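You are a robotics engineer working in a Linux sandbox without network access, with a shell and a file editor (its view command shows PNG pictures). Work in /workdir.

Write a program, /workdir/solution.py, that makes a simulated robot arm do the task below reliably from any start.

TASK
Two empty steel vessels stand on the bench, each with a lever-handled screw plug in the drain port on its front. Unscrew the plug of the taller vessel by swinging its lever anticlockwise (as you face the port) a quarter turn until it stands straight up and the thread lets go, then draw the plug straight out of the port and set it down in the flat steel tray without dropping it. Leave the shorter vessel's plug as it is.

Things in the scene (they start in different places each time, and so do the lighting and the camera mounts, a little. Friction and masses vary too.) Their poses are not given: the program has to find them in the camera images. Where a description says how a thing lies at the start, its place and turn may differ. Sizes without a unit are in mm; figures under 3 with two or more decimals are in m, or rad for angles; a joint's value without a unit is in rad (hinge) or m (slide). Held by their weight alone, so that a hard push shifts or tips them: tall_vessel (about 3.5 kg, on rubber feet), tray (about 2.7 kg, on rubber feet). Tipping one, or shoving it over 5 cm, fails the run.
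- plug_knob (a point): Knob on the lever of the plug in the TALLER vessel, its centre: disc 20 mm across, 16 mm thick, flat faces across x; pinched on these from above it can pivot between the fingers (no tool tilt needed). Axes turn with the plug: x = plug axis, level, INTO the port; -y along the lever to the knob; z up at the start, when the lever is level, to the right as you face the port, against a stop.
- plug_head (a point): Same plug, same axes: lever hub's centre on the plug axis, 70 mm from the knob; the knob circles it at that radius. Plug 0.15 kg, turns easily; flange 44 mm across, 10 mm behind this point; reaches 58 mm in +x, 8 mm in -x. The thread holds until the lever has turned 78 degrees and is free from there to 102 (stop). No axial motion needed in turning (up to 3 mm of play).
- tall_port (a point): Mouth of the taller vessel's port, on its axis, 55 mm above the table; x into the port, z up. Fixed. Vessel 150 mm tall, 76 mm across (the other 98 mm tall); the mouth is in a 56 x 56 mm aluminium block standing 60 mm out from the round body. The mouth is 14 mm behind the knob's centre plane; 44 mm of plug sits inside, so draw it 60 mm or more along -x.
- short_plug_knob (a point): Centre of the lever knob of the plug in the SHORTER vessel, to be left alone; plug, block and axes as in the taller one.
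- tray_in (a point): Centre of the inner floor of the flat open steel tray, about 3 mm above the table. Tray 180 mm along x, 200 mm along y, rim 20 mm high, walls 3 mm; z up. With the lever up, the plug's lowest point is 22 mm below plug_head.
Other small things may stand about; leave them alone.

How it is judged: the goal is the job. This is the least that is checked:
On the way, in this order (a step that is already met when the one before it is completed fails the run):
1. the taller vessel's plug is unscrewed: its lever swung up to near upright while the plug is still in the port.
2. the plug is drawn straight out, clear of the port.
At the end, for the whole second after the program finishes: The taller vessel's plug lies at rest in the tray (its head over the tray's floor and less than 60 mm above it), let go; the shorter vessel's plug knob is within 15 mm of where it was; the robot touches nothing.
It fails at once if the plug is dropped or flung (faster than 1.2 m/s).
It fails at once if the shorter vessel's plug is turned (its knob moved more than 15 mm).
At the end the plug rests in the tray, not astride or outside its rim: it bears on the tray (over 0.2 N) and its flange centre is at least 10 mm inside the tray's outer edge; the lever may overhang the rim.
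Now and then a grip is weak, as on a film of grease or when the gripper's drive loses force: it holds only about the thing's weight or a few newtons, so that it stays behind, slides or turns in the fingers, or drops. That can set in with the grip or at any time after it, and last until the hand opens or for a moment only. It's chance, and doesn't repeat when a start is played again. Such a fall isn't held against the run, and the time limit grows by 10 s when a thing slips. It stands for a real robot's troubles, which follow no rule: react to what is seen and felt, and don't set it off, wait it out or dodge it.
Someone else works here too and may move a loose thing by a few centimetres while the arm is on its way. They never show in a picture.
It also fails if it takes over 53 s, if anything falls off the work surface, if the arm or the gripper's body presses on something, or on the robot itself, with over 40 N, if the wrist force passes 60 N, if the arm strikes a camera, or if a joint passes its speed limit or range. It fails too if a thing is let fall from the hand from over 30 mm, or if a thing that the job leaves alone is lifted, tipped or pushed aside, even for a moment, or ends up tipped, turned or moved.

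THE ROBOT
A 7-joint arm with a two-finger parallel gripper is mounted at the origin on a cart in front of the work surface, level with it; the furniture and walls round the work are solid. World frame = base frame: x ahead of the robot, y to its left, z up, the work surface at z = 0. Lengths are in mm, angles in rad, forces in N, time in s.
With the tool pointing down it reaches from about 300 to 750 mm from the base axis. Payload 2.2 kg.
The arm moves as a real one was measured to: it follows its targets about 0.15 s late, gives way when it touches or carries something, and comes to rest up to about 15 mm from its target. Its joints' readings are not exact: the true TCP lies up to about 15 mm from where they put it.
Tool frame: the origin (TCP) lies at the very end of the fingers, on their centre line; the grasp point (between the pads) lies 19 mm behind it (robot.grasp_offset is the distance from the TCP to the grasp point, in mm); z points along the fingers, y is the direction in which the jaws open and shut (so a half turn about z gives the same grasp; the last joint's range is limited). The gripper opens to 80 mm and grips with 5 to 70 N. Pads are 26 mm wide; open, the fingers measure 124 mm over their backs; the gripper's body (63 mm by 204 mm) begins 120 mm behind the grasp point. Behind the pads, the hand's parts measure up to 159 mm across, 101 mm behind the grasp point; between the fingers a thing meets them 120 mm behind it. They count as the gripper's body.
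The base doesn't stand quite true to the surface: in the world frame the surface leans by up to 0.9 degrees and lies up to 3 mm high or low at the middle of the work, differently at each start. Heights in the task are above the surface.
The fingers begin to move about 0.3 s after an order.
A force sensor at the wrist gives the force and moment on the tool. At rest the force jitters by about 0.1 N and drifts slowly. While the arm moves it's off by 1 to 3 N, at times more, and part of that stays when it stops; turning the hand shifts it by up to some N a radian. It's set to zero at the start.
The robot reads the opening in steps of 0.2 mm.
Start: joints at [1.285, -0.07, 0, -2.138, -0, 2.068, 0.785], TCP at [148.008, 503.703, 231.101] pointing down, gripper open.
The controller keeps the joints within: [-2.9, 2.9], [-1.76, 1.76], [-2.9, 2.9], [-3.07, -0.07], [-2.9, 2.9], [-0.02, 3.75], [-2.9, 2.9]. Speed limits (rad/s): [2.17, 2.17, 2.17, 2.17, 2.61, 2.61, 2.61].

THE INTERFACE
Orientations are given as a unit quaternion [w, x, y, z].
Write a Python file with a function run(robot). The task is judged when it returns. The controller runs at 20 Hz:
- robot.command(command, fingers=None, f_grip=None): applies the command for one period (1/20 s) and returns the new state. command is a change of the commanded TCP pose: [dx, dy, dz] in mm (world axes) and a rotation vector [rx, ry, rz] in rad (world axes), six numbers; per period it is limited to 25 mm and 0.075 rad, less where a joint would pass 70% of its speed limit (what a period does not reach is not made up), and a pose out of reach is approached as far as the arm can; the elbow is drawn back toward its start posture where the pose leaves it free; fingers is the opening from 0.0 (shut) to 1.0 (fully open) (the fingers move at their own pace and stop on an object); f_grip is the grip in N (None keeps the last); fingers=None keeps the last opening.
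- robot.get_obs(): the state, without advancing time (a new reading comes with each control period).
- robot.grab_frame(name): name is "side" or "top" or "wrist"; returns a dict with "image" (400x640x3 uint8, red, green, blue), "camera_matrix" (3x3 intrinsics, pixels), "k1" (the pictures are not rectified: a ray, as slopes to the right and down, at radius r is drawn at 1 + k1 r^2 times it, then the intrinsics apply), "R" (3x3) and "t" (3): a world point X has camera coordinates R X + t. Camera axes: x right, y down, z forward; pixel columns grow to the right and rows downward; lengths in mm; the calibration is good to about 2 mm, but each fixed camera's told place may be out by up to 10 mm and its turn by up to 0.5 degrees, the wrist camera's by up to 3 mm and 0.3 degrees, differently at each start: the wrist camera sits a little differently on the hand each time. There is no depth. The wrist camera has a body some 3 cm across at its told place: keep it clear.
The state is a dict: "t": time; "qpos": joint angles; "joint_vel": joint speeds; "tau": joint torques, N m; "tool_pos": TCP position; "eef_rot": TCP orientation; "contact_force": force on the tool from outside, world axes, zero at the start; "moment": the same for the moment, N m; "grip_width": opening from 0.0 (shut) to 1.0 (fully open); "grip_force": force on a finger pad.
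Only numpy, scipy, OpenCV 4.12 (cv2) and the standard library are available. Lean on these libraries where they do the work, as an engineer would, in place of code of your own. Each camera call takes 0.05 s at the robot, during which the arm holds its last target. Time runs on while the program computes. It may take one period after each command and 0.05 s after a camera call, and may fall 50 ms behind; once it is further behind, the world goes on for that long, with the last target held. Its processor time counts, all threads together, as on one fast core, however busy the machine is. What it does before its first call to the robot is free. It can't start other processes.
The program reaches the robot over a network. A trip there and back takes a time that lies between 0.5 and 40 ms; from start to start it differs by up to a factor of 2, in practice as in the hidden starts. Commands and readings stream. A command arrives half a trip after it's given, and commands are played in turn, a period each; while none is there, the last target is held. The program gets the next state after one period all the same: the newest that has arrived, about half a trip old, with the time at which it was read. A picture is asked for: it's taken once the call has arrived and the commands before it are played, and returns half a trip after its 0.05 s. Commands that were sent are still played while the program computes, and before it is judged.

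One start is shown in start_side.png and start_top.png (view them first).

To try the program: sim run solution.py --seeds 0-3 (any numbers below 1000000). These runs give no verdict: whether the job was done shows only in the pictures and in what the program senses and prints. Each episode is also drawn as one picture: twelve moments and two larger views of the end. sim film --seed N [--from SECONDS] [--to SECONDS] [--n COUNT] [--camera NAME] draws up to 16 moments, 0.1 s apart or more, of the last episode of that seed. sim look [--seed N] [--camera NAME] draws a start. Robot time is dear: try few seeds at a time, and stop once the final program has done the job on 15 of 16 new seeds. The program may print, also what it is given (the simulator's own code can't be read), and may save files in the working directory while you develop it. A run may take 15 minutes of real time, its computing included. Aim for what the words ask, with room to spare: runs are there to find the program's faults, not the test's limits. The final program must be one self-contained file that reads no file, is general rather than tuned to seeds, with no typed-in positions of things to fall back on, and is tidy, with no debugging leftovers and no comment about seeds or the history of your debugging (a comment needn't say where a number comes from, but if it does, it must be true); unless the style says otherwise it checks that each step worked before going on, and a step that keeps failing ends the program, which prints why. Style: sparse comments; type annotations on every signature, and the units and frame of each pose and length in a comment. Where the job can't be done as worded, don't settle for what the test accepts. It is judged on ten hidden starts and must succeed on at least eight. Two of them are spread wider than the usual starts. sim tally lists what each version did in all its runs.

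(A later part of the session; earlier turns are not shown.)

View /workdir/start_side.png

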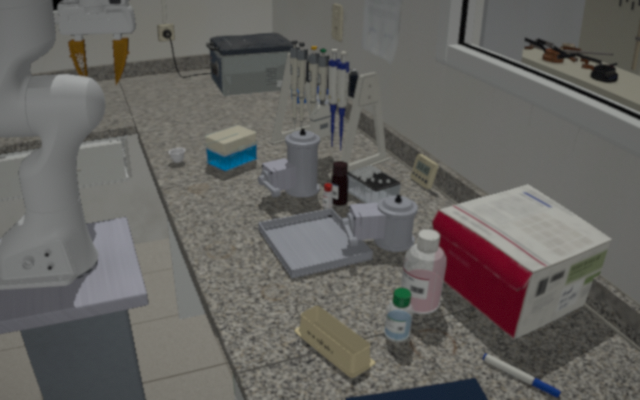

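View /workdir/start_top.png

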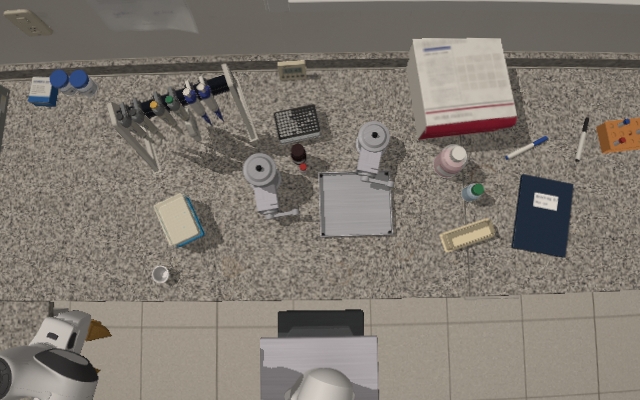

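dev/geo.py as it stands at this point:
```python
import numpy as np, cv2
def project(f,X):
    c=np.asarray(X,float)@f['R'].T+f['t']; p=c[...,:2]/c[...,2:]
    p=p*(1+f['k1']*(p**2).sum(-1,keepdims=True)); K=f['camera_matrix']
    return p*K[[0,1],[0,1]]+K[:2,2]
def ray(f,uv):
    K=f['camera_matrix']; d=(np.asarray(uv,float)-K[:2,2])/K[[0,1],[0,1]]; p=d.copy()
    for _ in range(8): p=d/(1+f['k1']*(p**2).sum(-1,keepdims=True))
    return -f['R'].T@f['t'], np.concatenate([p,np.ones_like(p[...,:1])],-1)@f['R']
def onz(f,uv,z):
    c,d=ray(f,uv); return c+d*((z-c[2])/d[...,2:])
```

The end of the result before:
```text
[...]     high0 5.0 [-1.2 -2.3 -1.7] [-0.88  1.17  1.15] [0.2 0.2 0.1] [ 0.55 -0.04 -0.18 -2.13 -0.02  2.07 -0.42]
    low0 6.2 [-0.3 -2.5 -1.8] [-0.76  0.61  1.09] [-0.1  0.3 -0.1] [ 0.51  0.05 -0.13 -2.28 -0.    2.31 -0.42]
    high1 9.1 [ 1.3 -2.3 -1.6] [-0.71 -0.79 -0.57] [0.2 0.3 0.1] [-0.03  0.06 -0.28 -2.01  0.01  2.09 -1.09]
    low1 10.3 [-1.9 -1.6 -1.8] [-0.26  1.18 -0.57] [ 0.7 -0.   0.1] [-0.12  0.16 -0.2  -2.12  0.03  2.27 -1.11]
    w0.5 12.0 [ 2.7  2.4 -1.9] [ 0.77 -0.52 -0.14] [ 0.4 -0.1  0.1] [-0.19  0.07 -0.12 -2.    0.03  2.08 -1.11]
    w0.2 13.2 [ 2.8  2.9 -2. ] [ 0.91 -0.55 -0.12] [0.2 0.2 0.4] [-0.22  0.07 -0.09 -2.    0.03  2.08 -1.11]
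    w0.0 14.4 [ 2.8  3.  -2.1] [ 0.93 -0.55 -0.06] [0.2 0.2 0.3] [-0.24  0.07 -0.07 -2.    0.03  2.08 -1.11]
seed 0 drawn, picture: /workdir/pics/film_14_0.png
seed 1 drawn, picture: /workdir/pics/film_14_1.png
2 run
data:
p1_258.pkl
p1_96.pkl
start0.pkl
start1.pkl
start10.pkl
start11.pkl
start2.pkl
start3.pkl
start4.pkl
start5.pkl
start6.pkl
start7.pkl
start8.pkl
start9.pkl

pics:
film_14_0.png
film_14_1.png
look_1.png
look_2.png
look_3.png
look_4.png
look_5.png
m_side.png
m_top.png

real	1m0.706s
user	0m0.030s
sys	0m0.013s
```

```bash
cd /workdir; cat > dev/m3.py <<'E'
import pickle,sys; sys.path.insert(0,'dev')
from geo import *
for n in ('96','258'):
    fr,log=pickle.load(open(f'data/p1_{n}.pkl','rb'))
    ims=[f[2]['wrist']['image'][...,::-1] for f in fr]
    cv2.imwrite(f'pics/w_{n}.png',np.vstack([np.hstack(ims[i:i+3]) for i in (0,3,6)]))
E
python3 dev/m3.py
```

View /workdir/pics/w_96.png

View /workdir/pics/w_258.png

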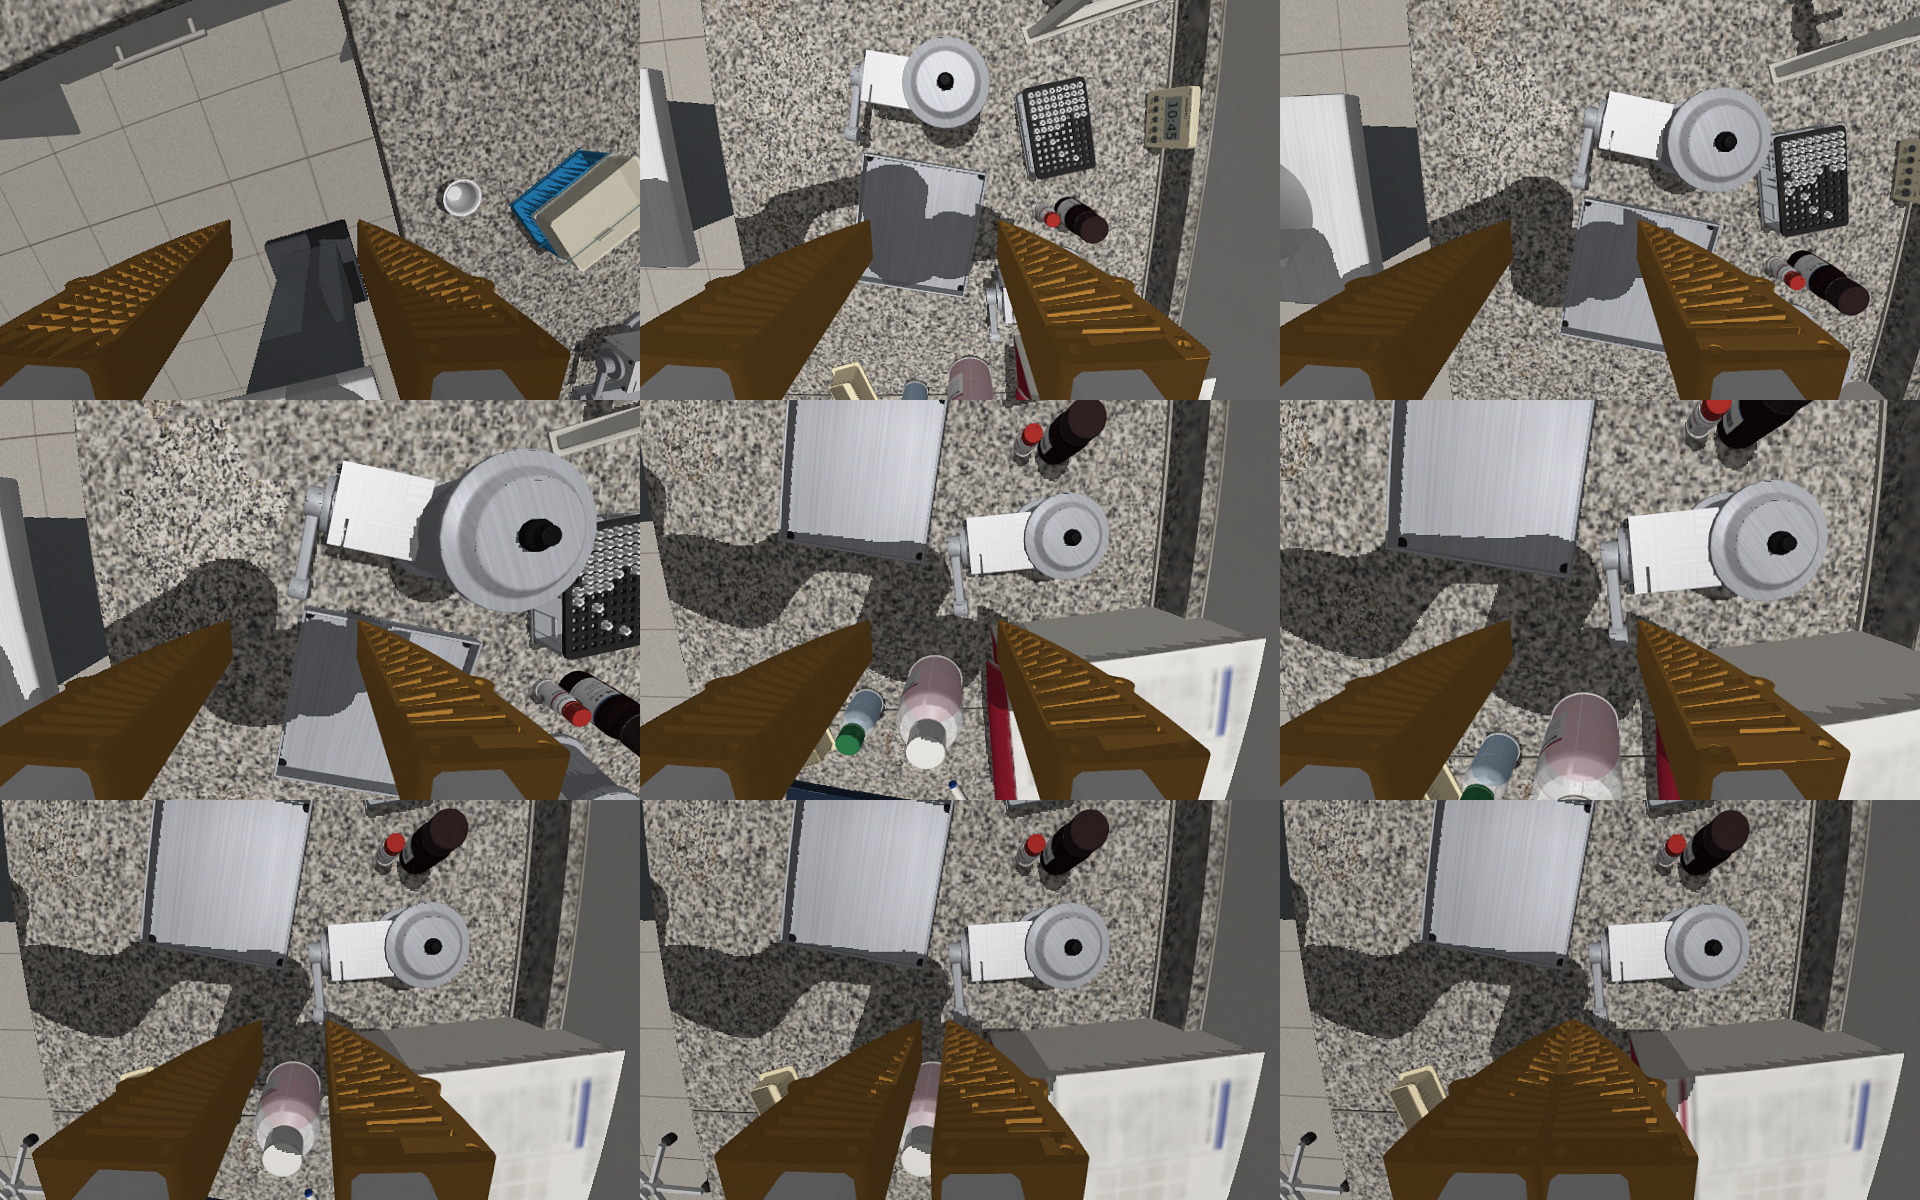

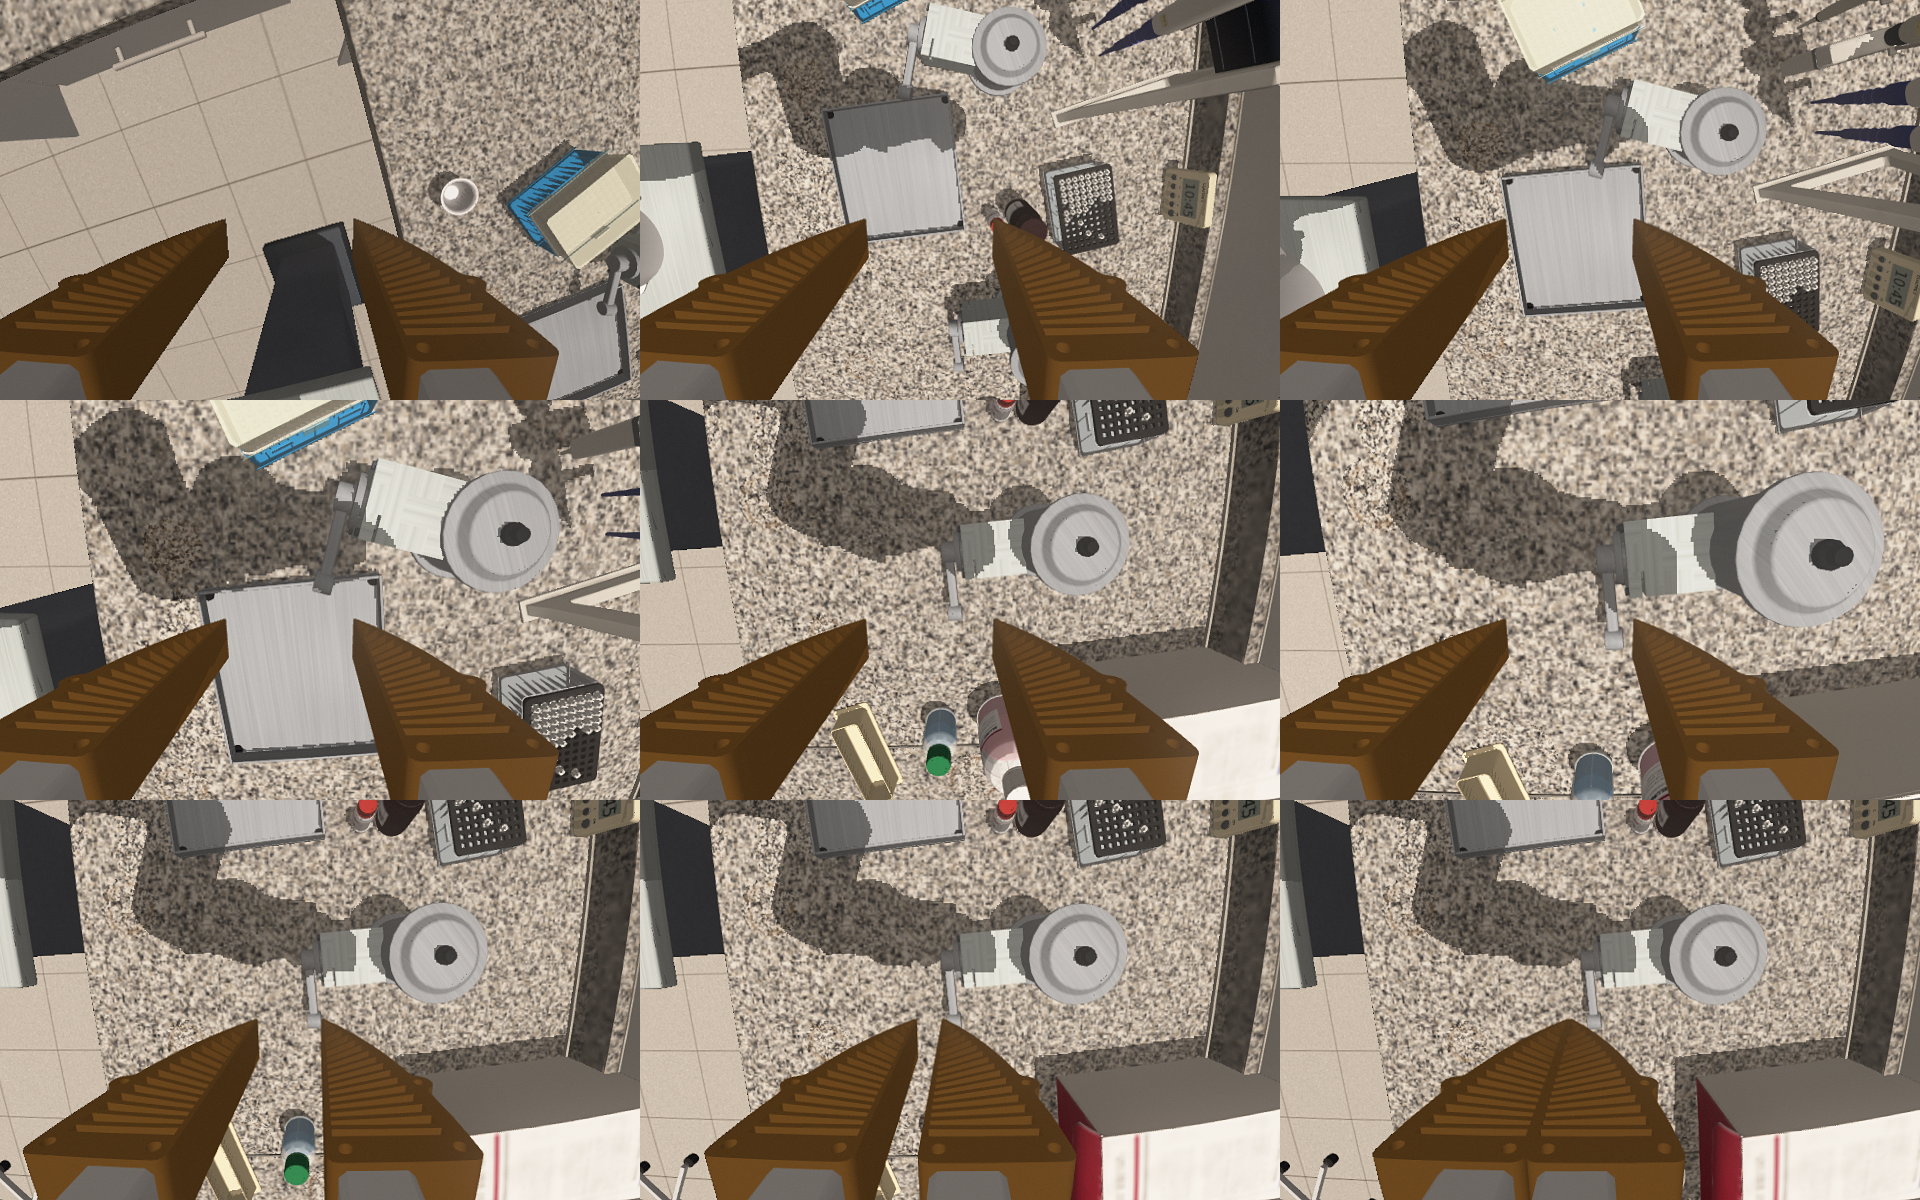

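```bash
cd /workdir; cat > dev/m4.py <<'E'
import pickle,sys; sys.path.insert(0,'dev')
from geo import *
A,_=pickle.load(open(f'data/p1_96.pkl','rb'));B,_=pickle.load(open(f'data/p1_258.pkl','rb'))
def crop(f,x,y,w=330,h=200,s=3): return cv2.resize(f[2]['wrist']['image'][y:y+h,x:x+w,::-1],None,fx=s,fy=s,interpolation=cv2.INTER_CUBIC)
cv2.imwrite('pics/z.png',np.vstack([np.hstack([crop(A[3],280,30),crop(A[5],280,60)]),np.hstack([crop(B[3],280,30),crop(B[5],290,60)])]))
E
python3 dev/m4.py
```

View /workdir/pics/z.png

View /workdir/pics/film_14_0.png

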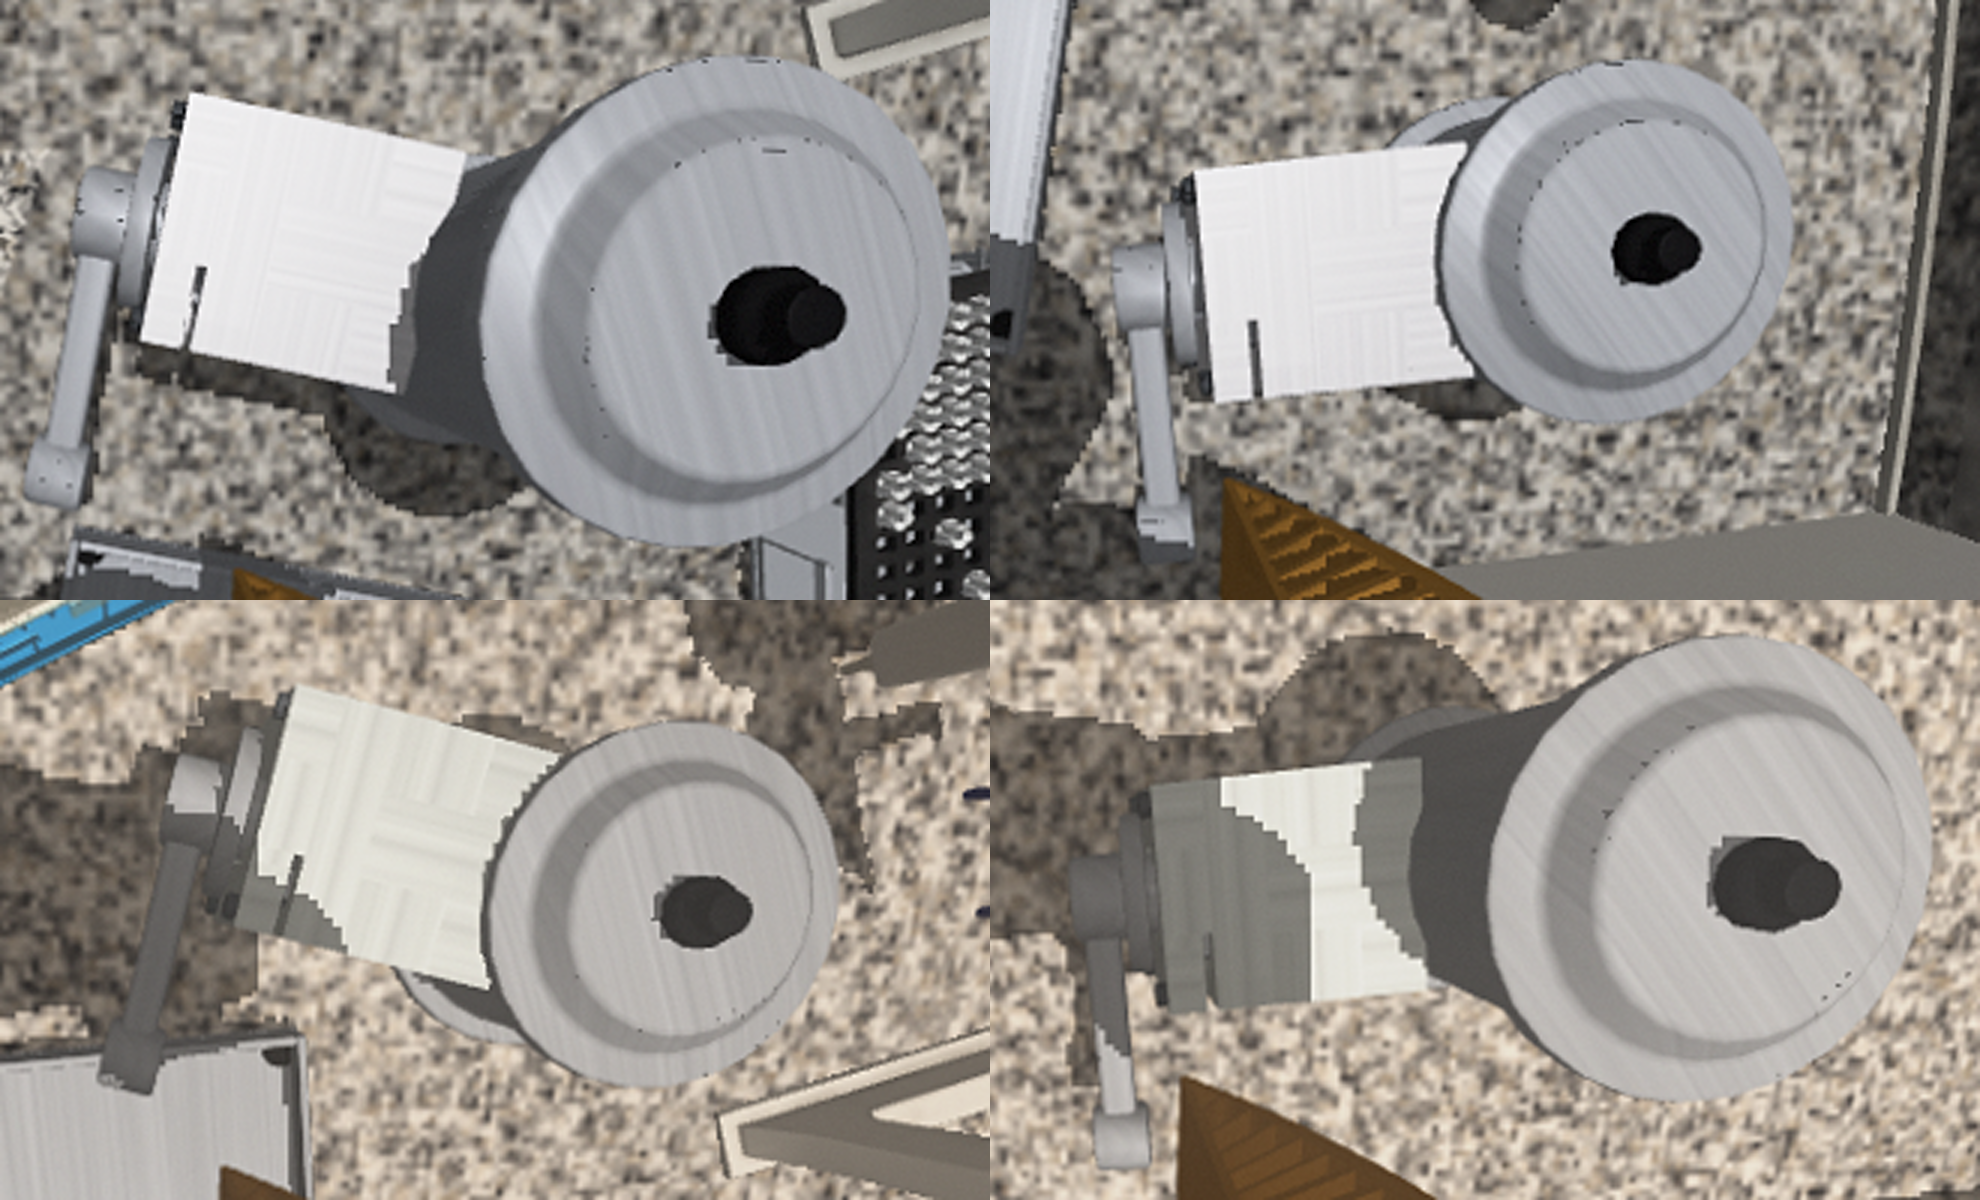

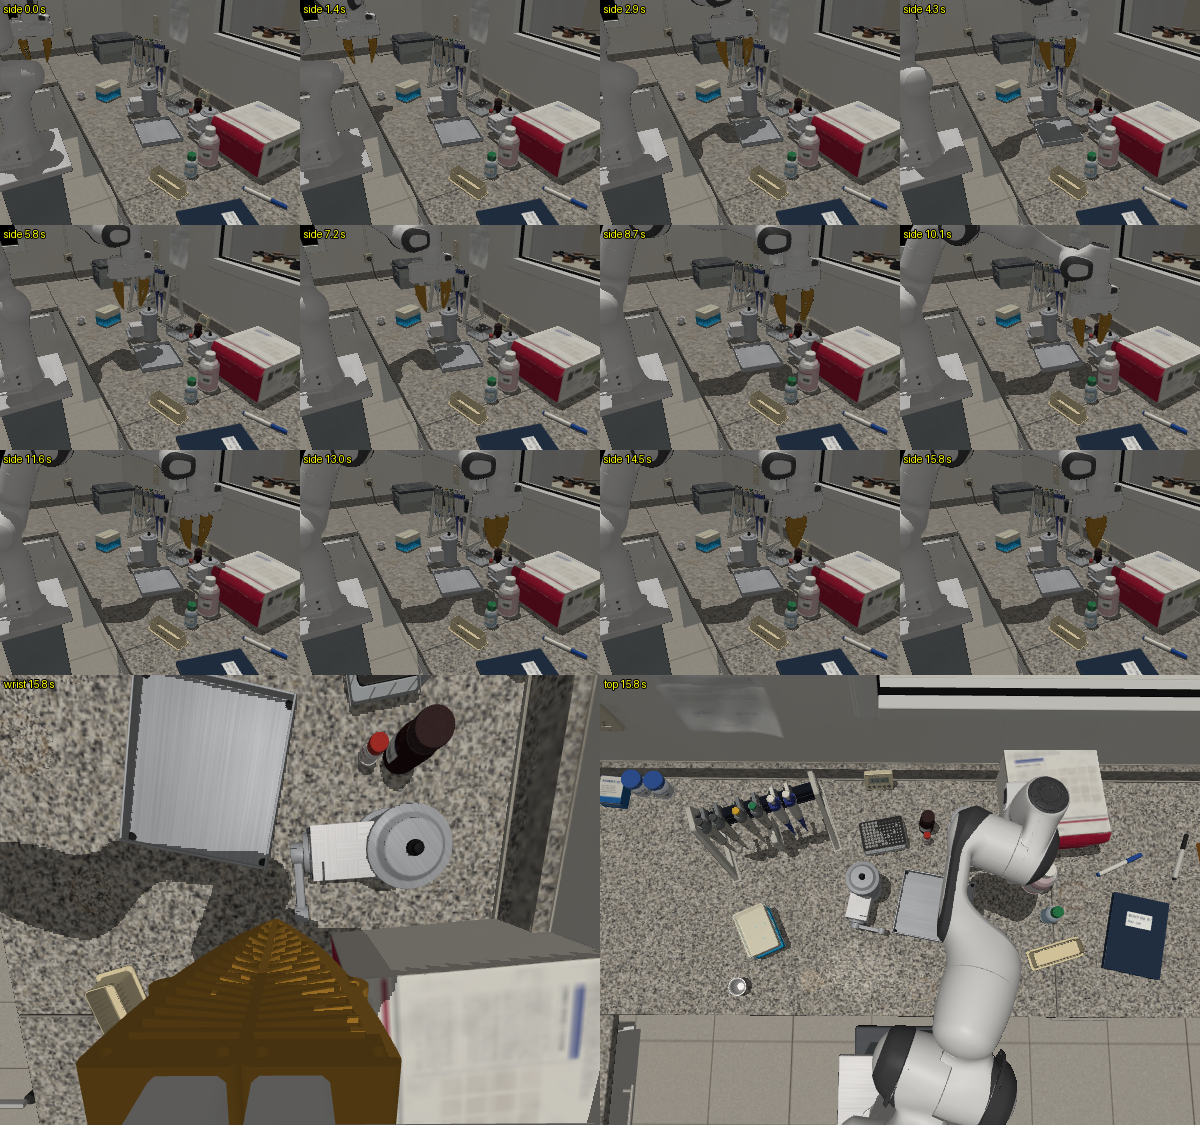

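```bash
cd /workdir; cat > dev/m5.py <<'E'
import pickle,sys; sys.path.insert(0,'dev')
from geo import *
from scipy.spatial.transform import Rotation as Ro
A,log=pickle.load(open(f'data/p1_96.pkl','rb'));B,_=pickle.load(open(f'data/p1_258.pkl','rb'))
for p,q,o in log[45:125:2]: print(round(o['t'],2),p.round(1),(o['tool_pos']-p).round(1),o['contact_force'].round(1))
print([ (round(o['t'],2),round(o['grip_width']*80,1),round(o['grip_force'],1)) for p,q,o in log[-60:]])
def feat(im):
    L=np.log(im.astype(np.float32)+8); g=L.mean(2)
    m=cv2.blur(g,(3,3));v=np.sqrt(np.maximum(cv2.blur(g*g,(3,3))-m*m,0))
    k=cv2.erode(v,np.ones((3,3)))
    r=np.clip(k/0.04,0,1)
    c=cv2.GaussianBlur(L[...,0]-L[...,2],(0,0),0.8); c=np.clip((c-np.median(c))*4+.5,0,1)
    return np.hstack([im[...,::-1]]+[cv2.cvtColor((255*a).astype(np.uint8),cv2.COLOR_GRAY2BGR) for a in (r,c)])
cv2.imwrite('pics/z.png',np.vstack([feat(f) for f in (A[3][2]['wrist']['image'],B[5][2]['wrist']['image'],B[2][2]['wrist']['image'],B[0][2]['top']['image'])]))
E
python3 dev/m5.py
```

View /workdir/pics/z.png

```text
2.48 [481.7 110.4 267.6] [-28.5  34.3  -2. ] [-1.1 -0.2 -0.5]
2.58 [498.4  90.8 269.5] [-26.9  31.1  -2.1] [-0.9  0.1  0.3]
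2.68 [514.1  72.2 271.3] [-25.2  27.8  -2.2] [-0.5  0.3 -1.3]
2.78 [528.8  55.  272.9] [-23.7  25.4  -2.1] [ 1.6  0.4 -2.2]
2.88 [542.2  39.1 274.5] [-22.1  23.1  -1.9] [ 0.1 -1.4  0.3]
2.98 [554.3  24.9 275.8] [-20.3  20.6  -1.7] [-0.2 -1.3  0.5]
3.08 [564.9  12.4 277. ] [-18.2  18.   -1.5] [0.8 1.7 0.9]
3.18 [573.9   1.9 278.1] [-15.7  15.1  -1.5] [-0.4 -0.6 -0.6]
3.28 [581.1  -6.6 278.9] [-12.8  11.5  -1.5] [ 0.5 -0.4 -0.3]
3.38 [586.4 -12.9 279.5] [-9.5  7.5 -1.5] [-0.3 -0.5 -0.7]
3.48 [589.7 -16.8 279.9] [-6.   3.9 -1.4] [-0.2  0.8 -0.3]
3.58 [590.8 -18.1 280. ] [-2.1  0.3 -1.3] [-0.2 -0.2 -0.2]
3.68 [590.8 -18.1 280. ] [ 0.9 -2.3 -1.4] [-0.1 -0.2 -0. ]
3.78 [590.8 -18.1 280. ] [ 2.  -2.6 -1.6] [-0.2 -0.3 -0.1]
3.88 [590.8 -18.1 280. ] [ 2.1 -1.6 -1.7] [-0.2  0.1 -0.2]
3.98 [590.8 -18.1 280. ] [ 2.2 -1.  -1.6] [-0.6  0.3  0.1]
4.08 [590.8 -18.1 280. ] [ 2.3 -0.9 -1.6] [-0.5  0.1 -0. ]
4.38 [583.5 -14.5 275.6] [ 9.8 -4.5  2.6] [-0.3  0.2 -0.1]
4.47 [565.2  -5.3 264.4] [ 27.3 -12.4  13.2] [0.3 0.1 0.5]
4.58 [541.5   6.5 250. ] [ 44.5 -18.6  21.2] [ 1.6 -0.5  0.7]
4.67 [517.8  18.3 235.6] [ 48.1 -19.1  21. ] [ 0.8 -2.7  0.2]
4.78 [499.5  27.4 224.4] [ 41.4 -15.4  15.9] [-0.9 -1.5  0. ]
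4.88 [492.2  31.1 220. ] [23.9 -6.6  6.7] [-0.7 -0.7 -0.9]
4.97 [492.2  31.1 220. ] [ 4.8  2.4 -1.2] [-1.6  0.3 -1.3]
5.08 [492.2  31.1 220. ] [-3.6  5.3 -1.9] [-1.4  0.2 -1.5]
5.17 [492.2  31.1 220. ] [-4.4  3.7  0.6] [-1.2 -1.3 -0.1]
5.28 [492.2  31.1 220. ] [-3.3  1.9  1.6] [-0.  -0.6 -0.1]
5.38 [492.2  31.1 220. ] [-3.3  1.9  1.3] [-0.3  0.3 -0.1]
5.67 [490.9  31.1 208.6] [-2.1  2.1 12.5] [-0.1  0.1  0.3]
5.77 [488.   31.1 182.5] [ 0.4  1.9 36.6] [ 0.6 -0.4  2.1]
5.87 [484.8  31.1 153.3] [ 0.9  1.4 52.2] [ 0.4 -1.5  2.9]
5.97 [482.5  31.1 133.1] [-1.8  0.4 44.5] [2.  0.1 3.3]
6.07 [482.2  31.1 130. ] [-6.2 -0.9 16. ] [-1.   1.4 -0.9]
6.17 [482.2  31.1 130. ] [-7.3 -1.8 -4. ] [-1.7 -0.4 -2.2]
6.27 [482.2  31.1 130. ] [-5.1 -1.8 -7.8] [-1.4 -0.3 -0.8]
6.37 [482.2  31.1 130. ] [-3.2 -1.9 -5.1] [-0.5 -0.1 -0.1]
6.47 [482.2  31.1 130. ] [-2.1 -2.  -2.8] [-1.  -0.1  0.3]
6.76 [482.5  31.1 133.1] [-2.1 -2.  -5. ] [-0.5  0.2  0. ]
6.86 [484.8  31.1 153.3] [ -4.3  -2.  -25.2] [-0.7  0.2 -0.5]
6.96 [488.   31.1 182.5] [ -3.3  -1.5 -49.2] [-1.7 -0.4 -2. ]
[(10.99, 80.0, 0.0), (11.04, 80.0, 0.0), (11.09, 80.0, 0.0), (11.14, 80.0, 0.0), (11.19, 80.0, 0.0), (11.24, 80.0, 0.0), (11.29, 78.9, 0.0), (11.34, 75.3, 0.0), (11.39, 70.9, 0.0), (11.44, 65.9, 0.0), (11.49, 61.2, 0.0), (11.54, 56.1, 0.0), (11.59, 51.2, 0.0), (11.64, 46.2, 0.0), (11.69, 42.3, 0.0), (11.74, 40.8, 0.0), (11.79, 40.3, 0.0), (11.84, 40.1, 0.0), (11.89, 40.1, 0.0), (11.94, 39.9, 0.0), (12.18, 39.9, 0.0), (12.23, 39.9, 0.0), (12.28, 39.9, 0.0), (12.33, 39.9, 0.0), (12.38, 39.9, 0.0), (12.43, 39.9, 0.0), (12.48, 38.9, 0.0), (12.53, 35.3, 0.0), (12.58, 30.8, 0.0), (12.63, 26.0, 0.0), (12.68, 21.1, 0.0), (12.73, 17.8, 0.0), (12.78, 16.7, 0.0), (12.83, 16.1, 0.0), (12.88, 16.1, 0.0), (12.93, 16.0, 0.0), (12.98, 16.0, 0.0), (13.03, 16.0, 0.0), (13.08, 16.0, 0.0), (13.13, 16.0, 0.0), (13.38, 16.0, 0.0), (13.43, 16.0, 0.0), (13.47, 16.0, 0.0), (13.53, 16.0, 0.0), (13.57, 16.0, 0.0), (13.62, 16.0, 0.0), (13.68, 14.8, 0.0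), (13.72, 11.2, 0.0), (13.78, 6.8, 0.0), (13.82, 2.5, 0.0), (13.88, 0.8, 0.0), (13.93, 0.5, 0.0), (13.97, 0.5, 0.0), (14.03, 0.5, 0.0), (14.07, 0.5, 0.0), (14.12, 0.5, 0.0), (14.18, 0.5, 0.0), (14.22, 0.5, 0.0), (14.28, 0.5, 0.0), (14.32, 0.5, 0.0)]
```

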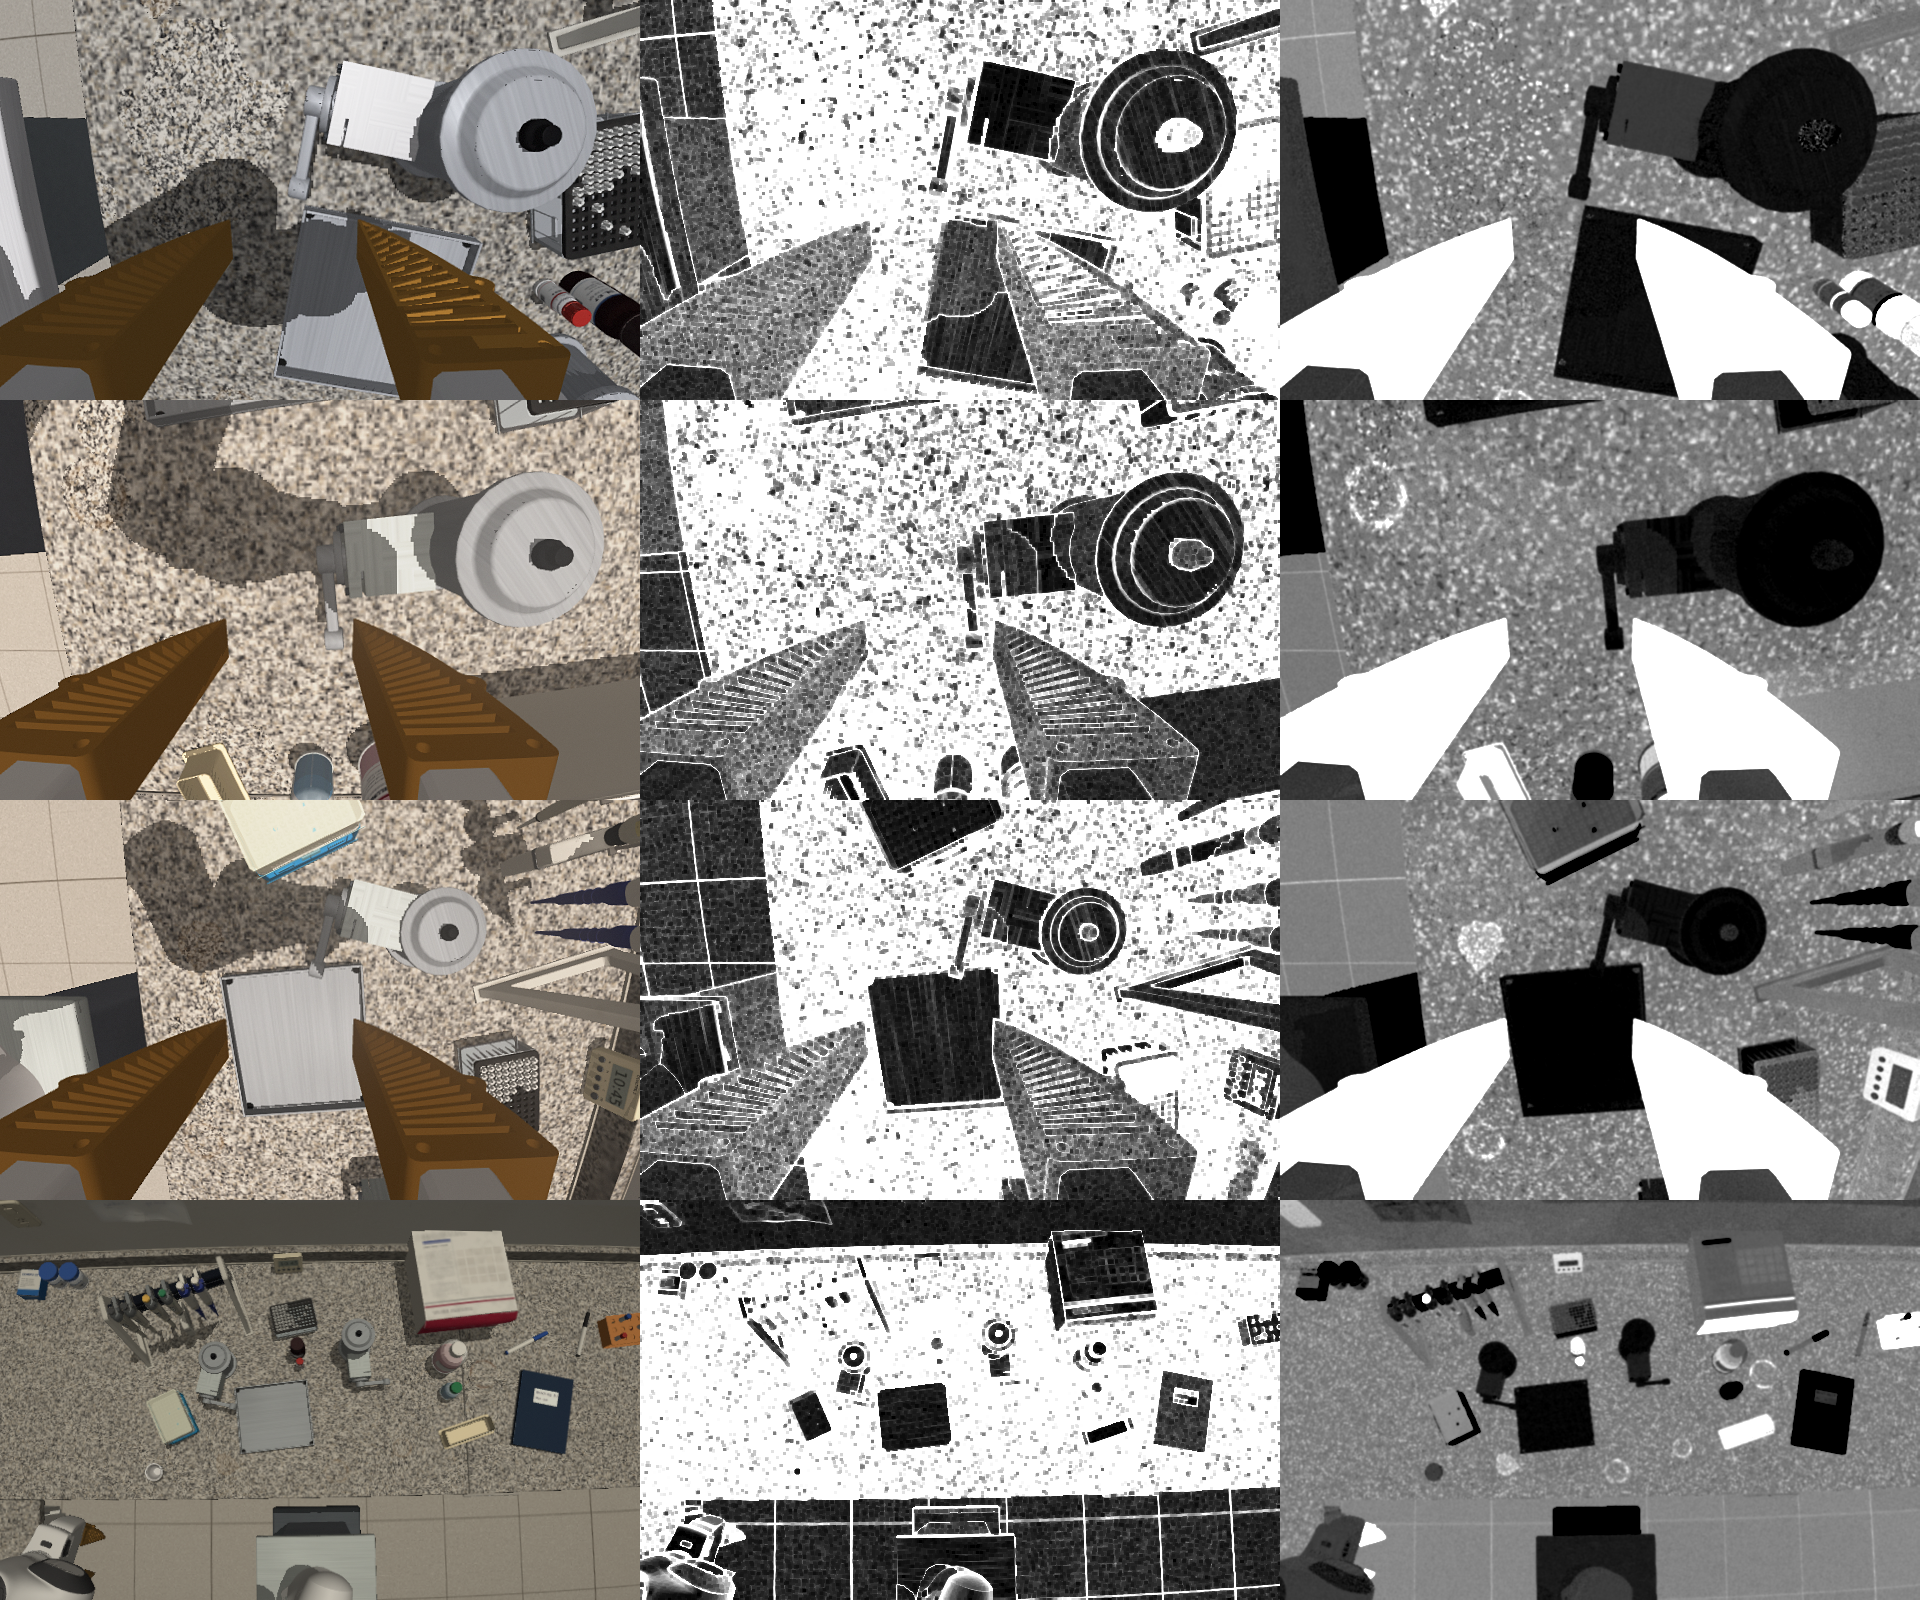

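```bash
cd /workdir; cat > dev/m6.py <<'E'
import pickle,sys; sys.path.insert(0,'dev')
from geo import *
ims=[]
for i in range(12):
    o,fr=pickle.load(open(f'data/start{i}.pkl','rb'))
    im=fr['top']['image'][70:290,180:480]
    L=np.log(im.astype(np.float32)+2)
    c=np.dstack([L[...,0]-L[...,2],L[...,1]-(L[...,0]+L[...,2])/2]); c=cv2.GaussianBlur(c,(0,0),0.7); c-=np.median(c,(0,1))
    v=np.clip(c[...,0]*4+.5,0,1)
    print(i,np.percentile(c[...,0],[3,8,25,75]).round(3),np.percentile(c[...,1],[3,25,75,97]).round(3))
    ims.append(cv2.resize((v*255).astype(np.uint8),None,fx=1.6,fy=1.6))
cv2.imwrite('pics/z.png',np.vstack([np.hstack(ims[i:i+4]) for i in (0,4,8)]))
E
python3 dev/m6.py
```

View /workdir/pics/z.png

```text
0 [-0.112 -0.109 -0.019  0.011] [-0.063 -0.003  0.002  0.023]
1 [-0.129 -0.125 -0.016  0.011] [-0.076 -0.003  0.002  0.015]
2 [-0.112 -0.096 -0.016  0.011] [-0.071 -0.003  0.002  0.021]
3 [-0.099 -0.087 -0.015  0.011] [-0.067 -0.004  0.002  0.024]
4 [-0.124 -0.119 -0.038  0.012] [-0.086 -0.009  0.003  0.015]
5 [-0.16  -0.157 -0.044  0.012] [-0.085 -0.008  0.003  0.018]
6 [-0.088 -0.064 -0.017  0.011] [-0.054 -0.006  0.003  0.009]
7 [-0.098 -0.092 -0.015  0.011] [-0.082 -0.003  0.002  0.01 ]
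8 [-0.216 -0.215 -0.065  0.012] [-0.085 -0.006  0.003  0.021]
9 [-0.127 -0.124 -0.017  0.011] [-0.079 -0.003  0.002  0.021]
10 [-0.146 -0.142 -0.017  0.011] [-0.065 -0.003  0.002  0.019]
11 [-0.107 -0.103 -0.022  0.012] [-0.076 -0.003  0.003  0.027]
```

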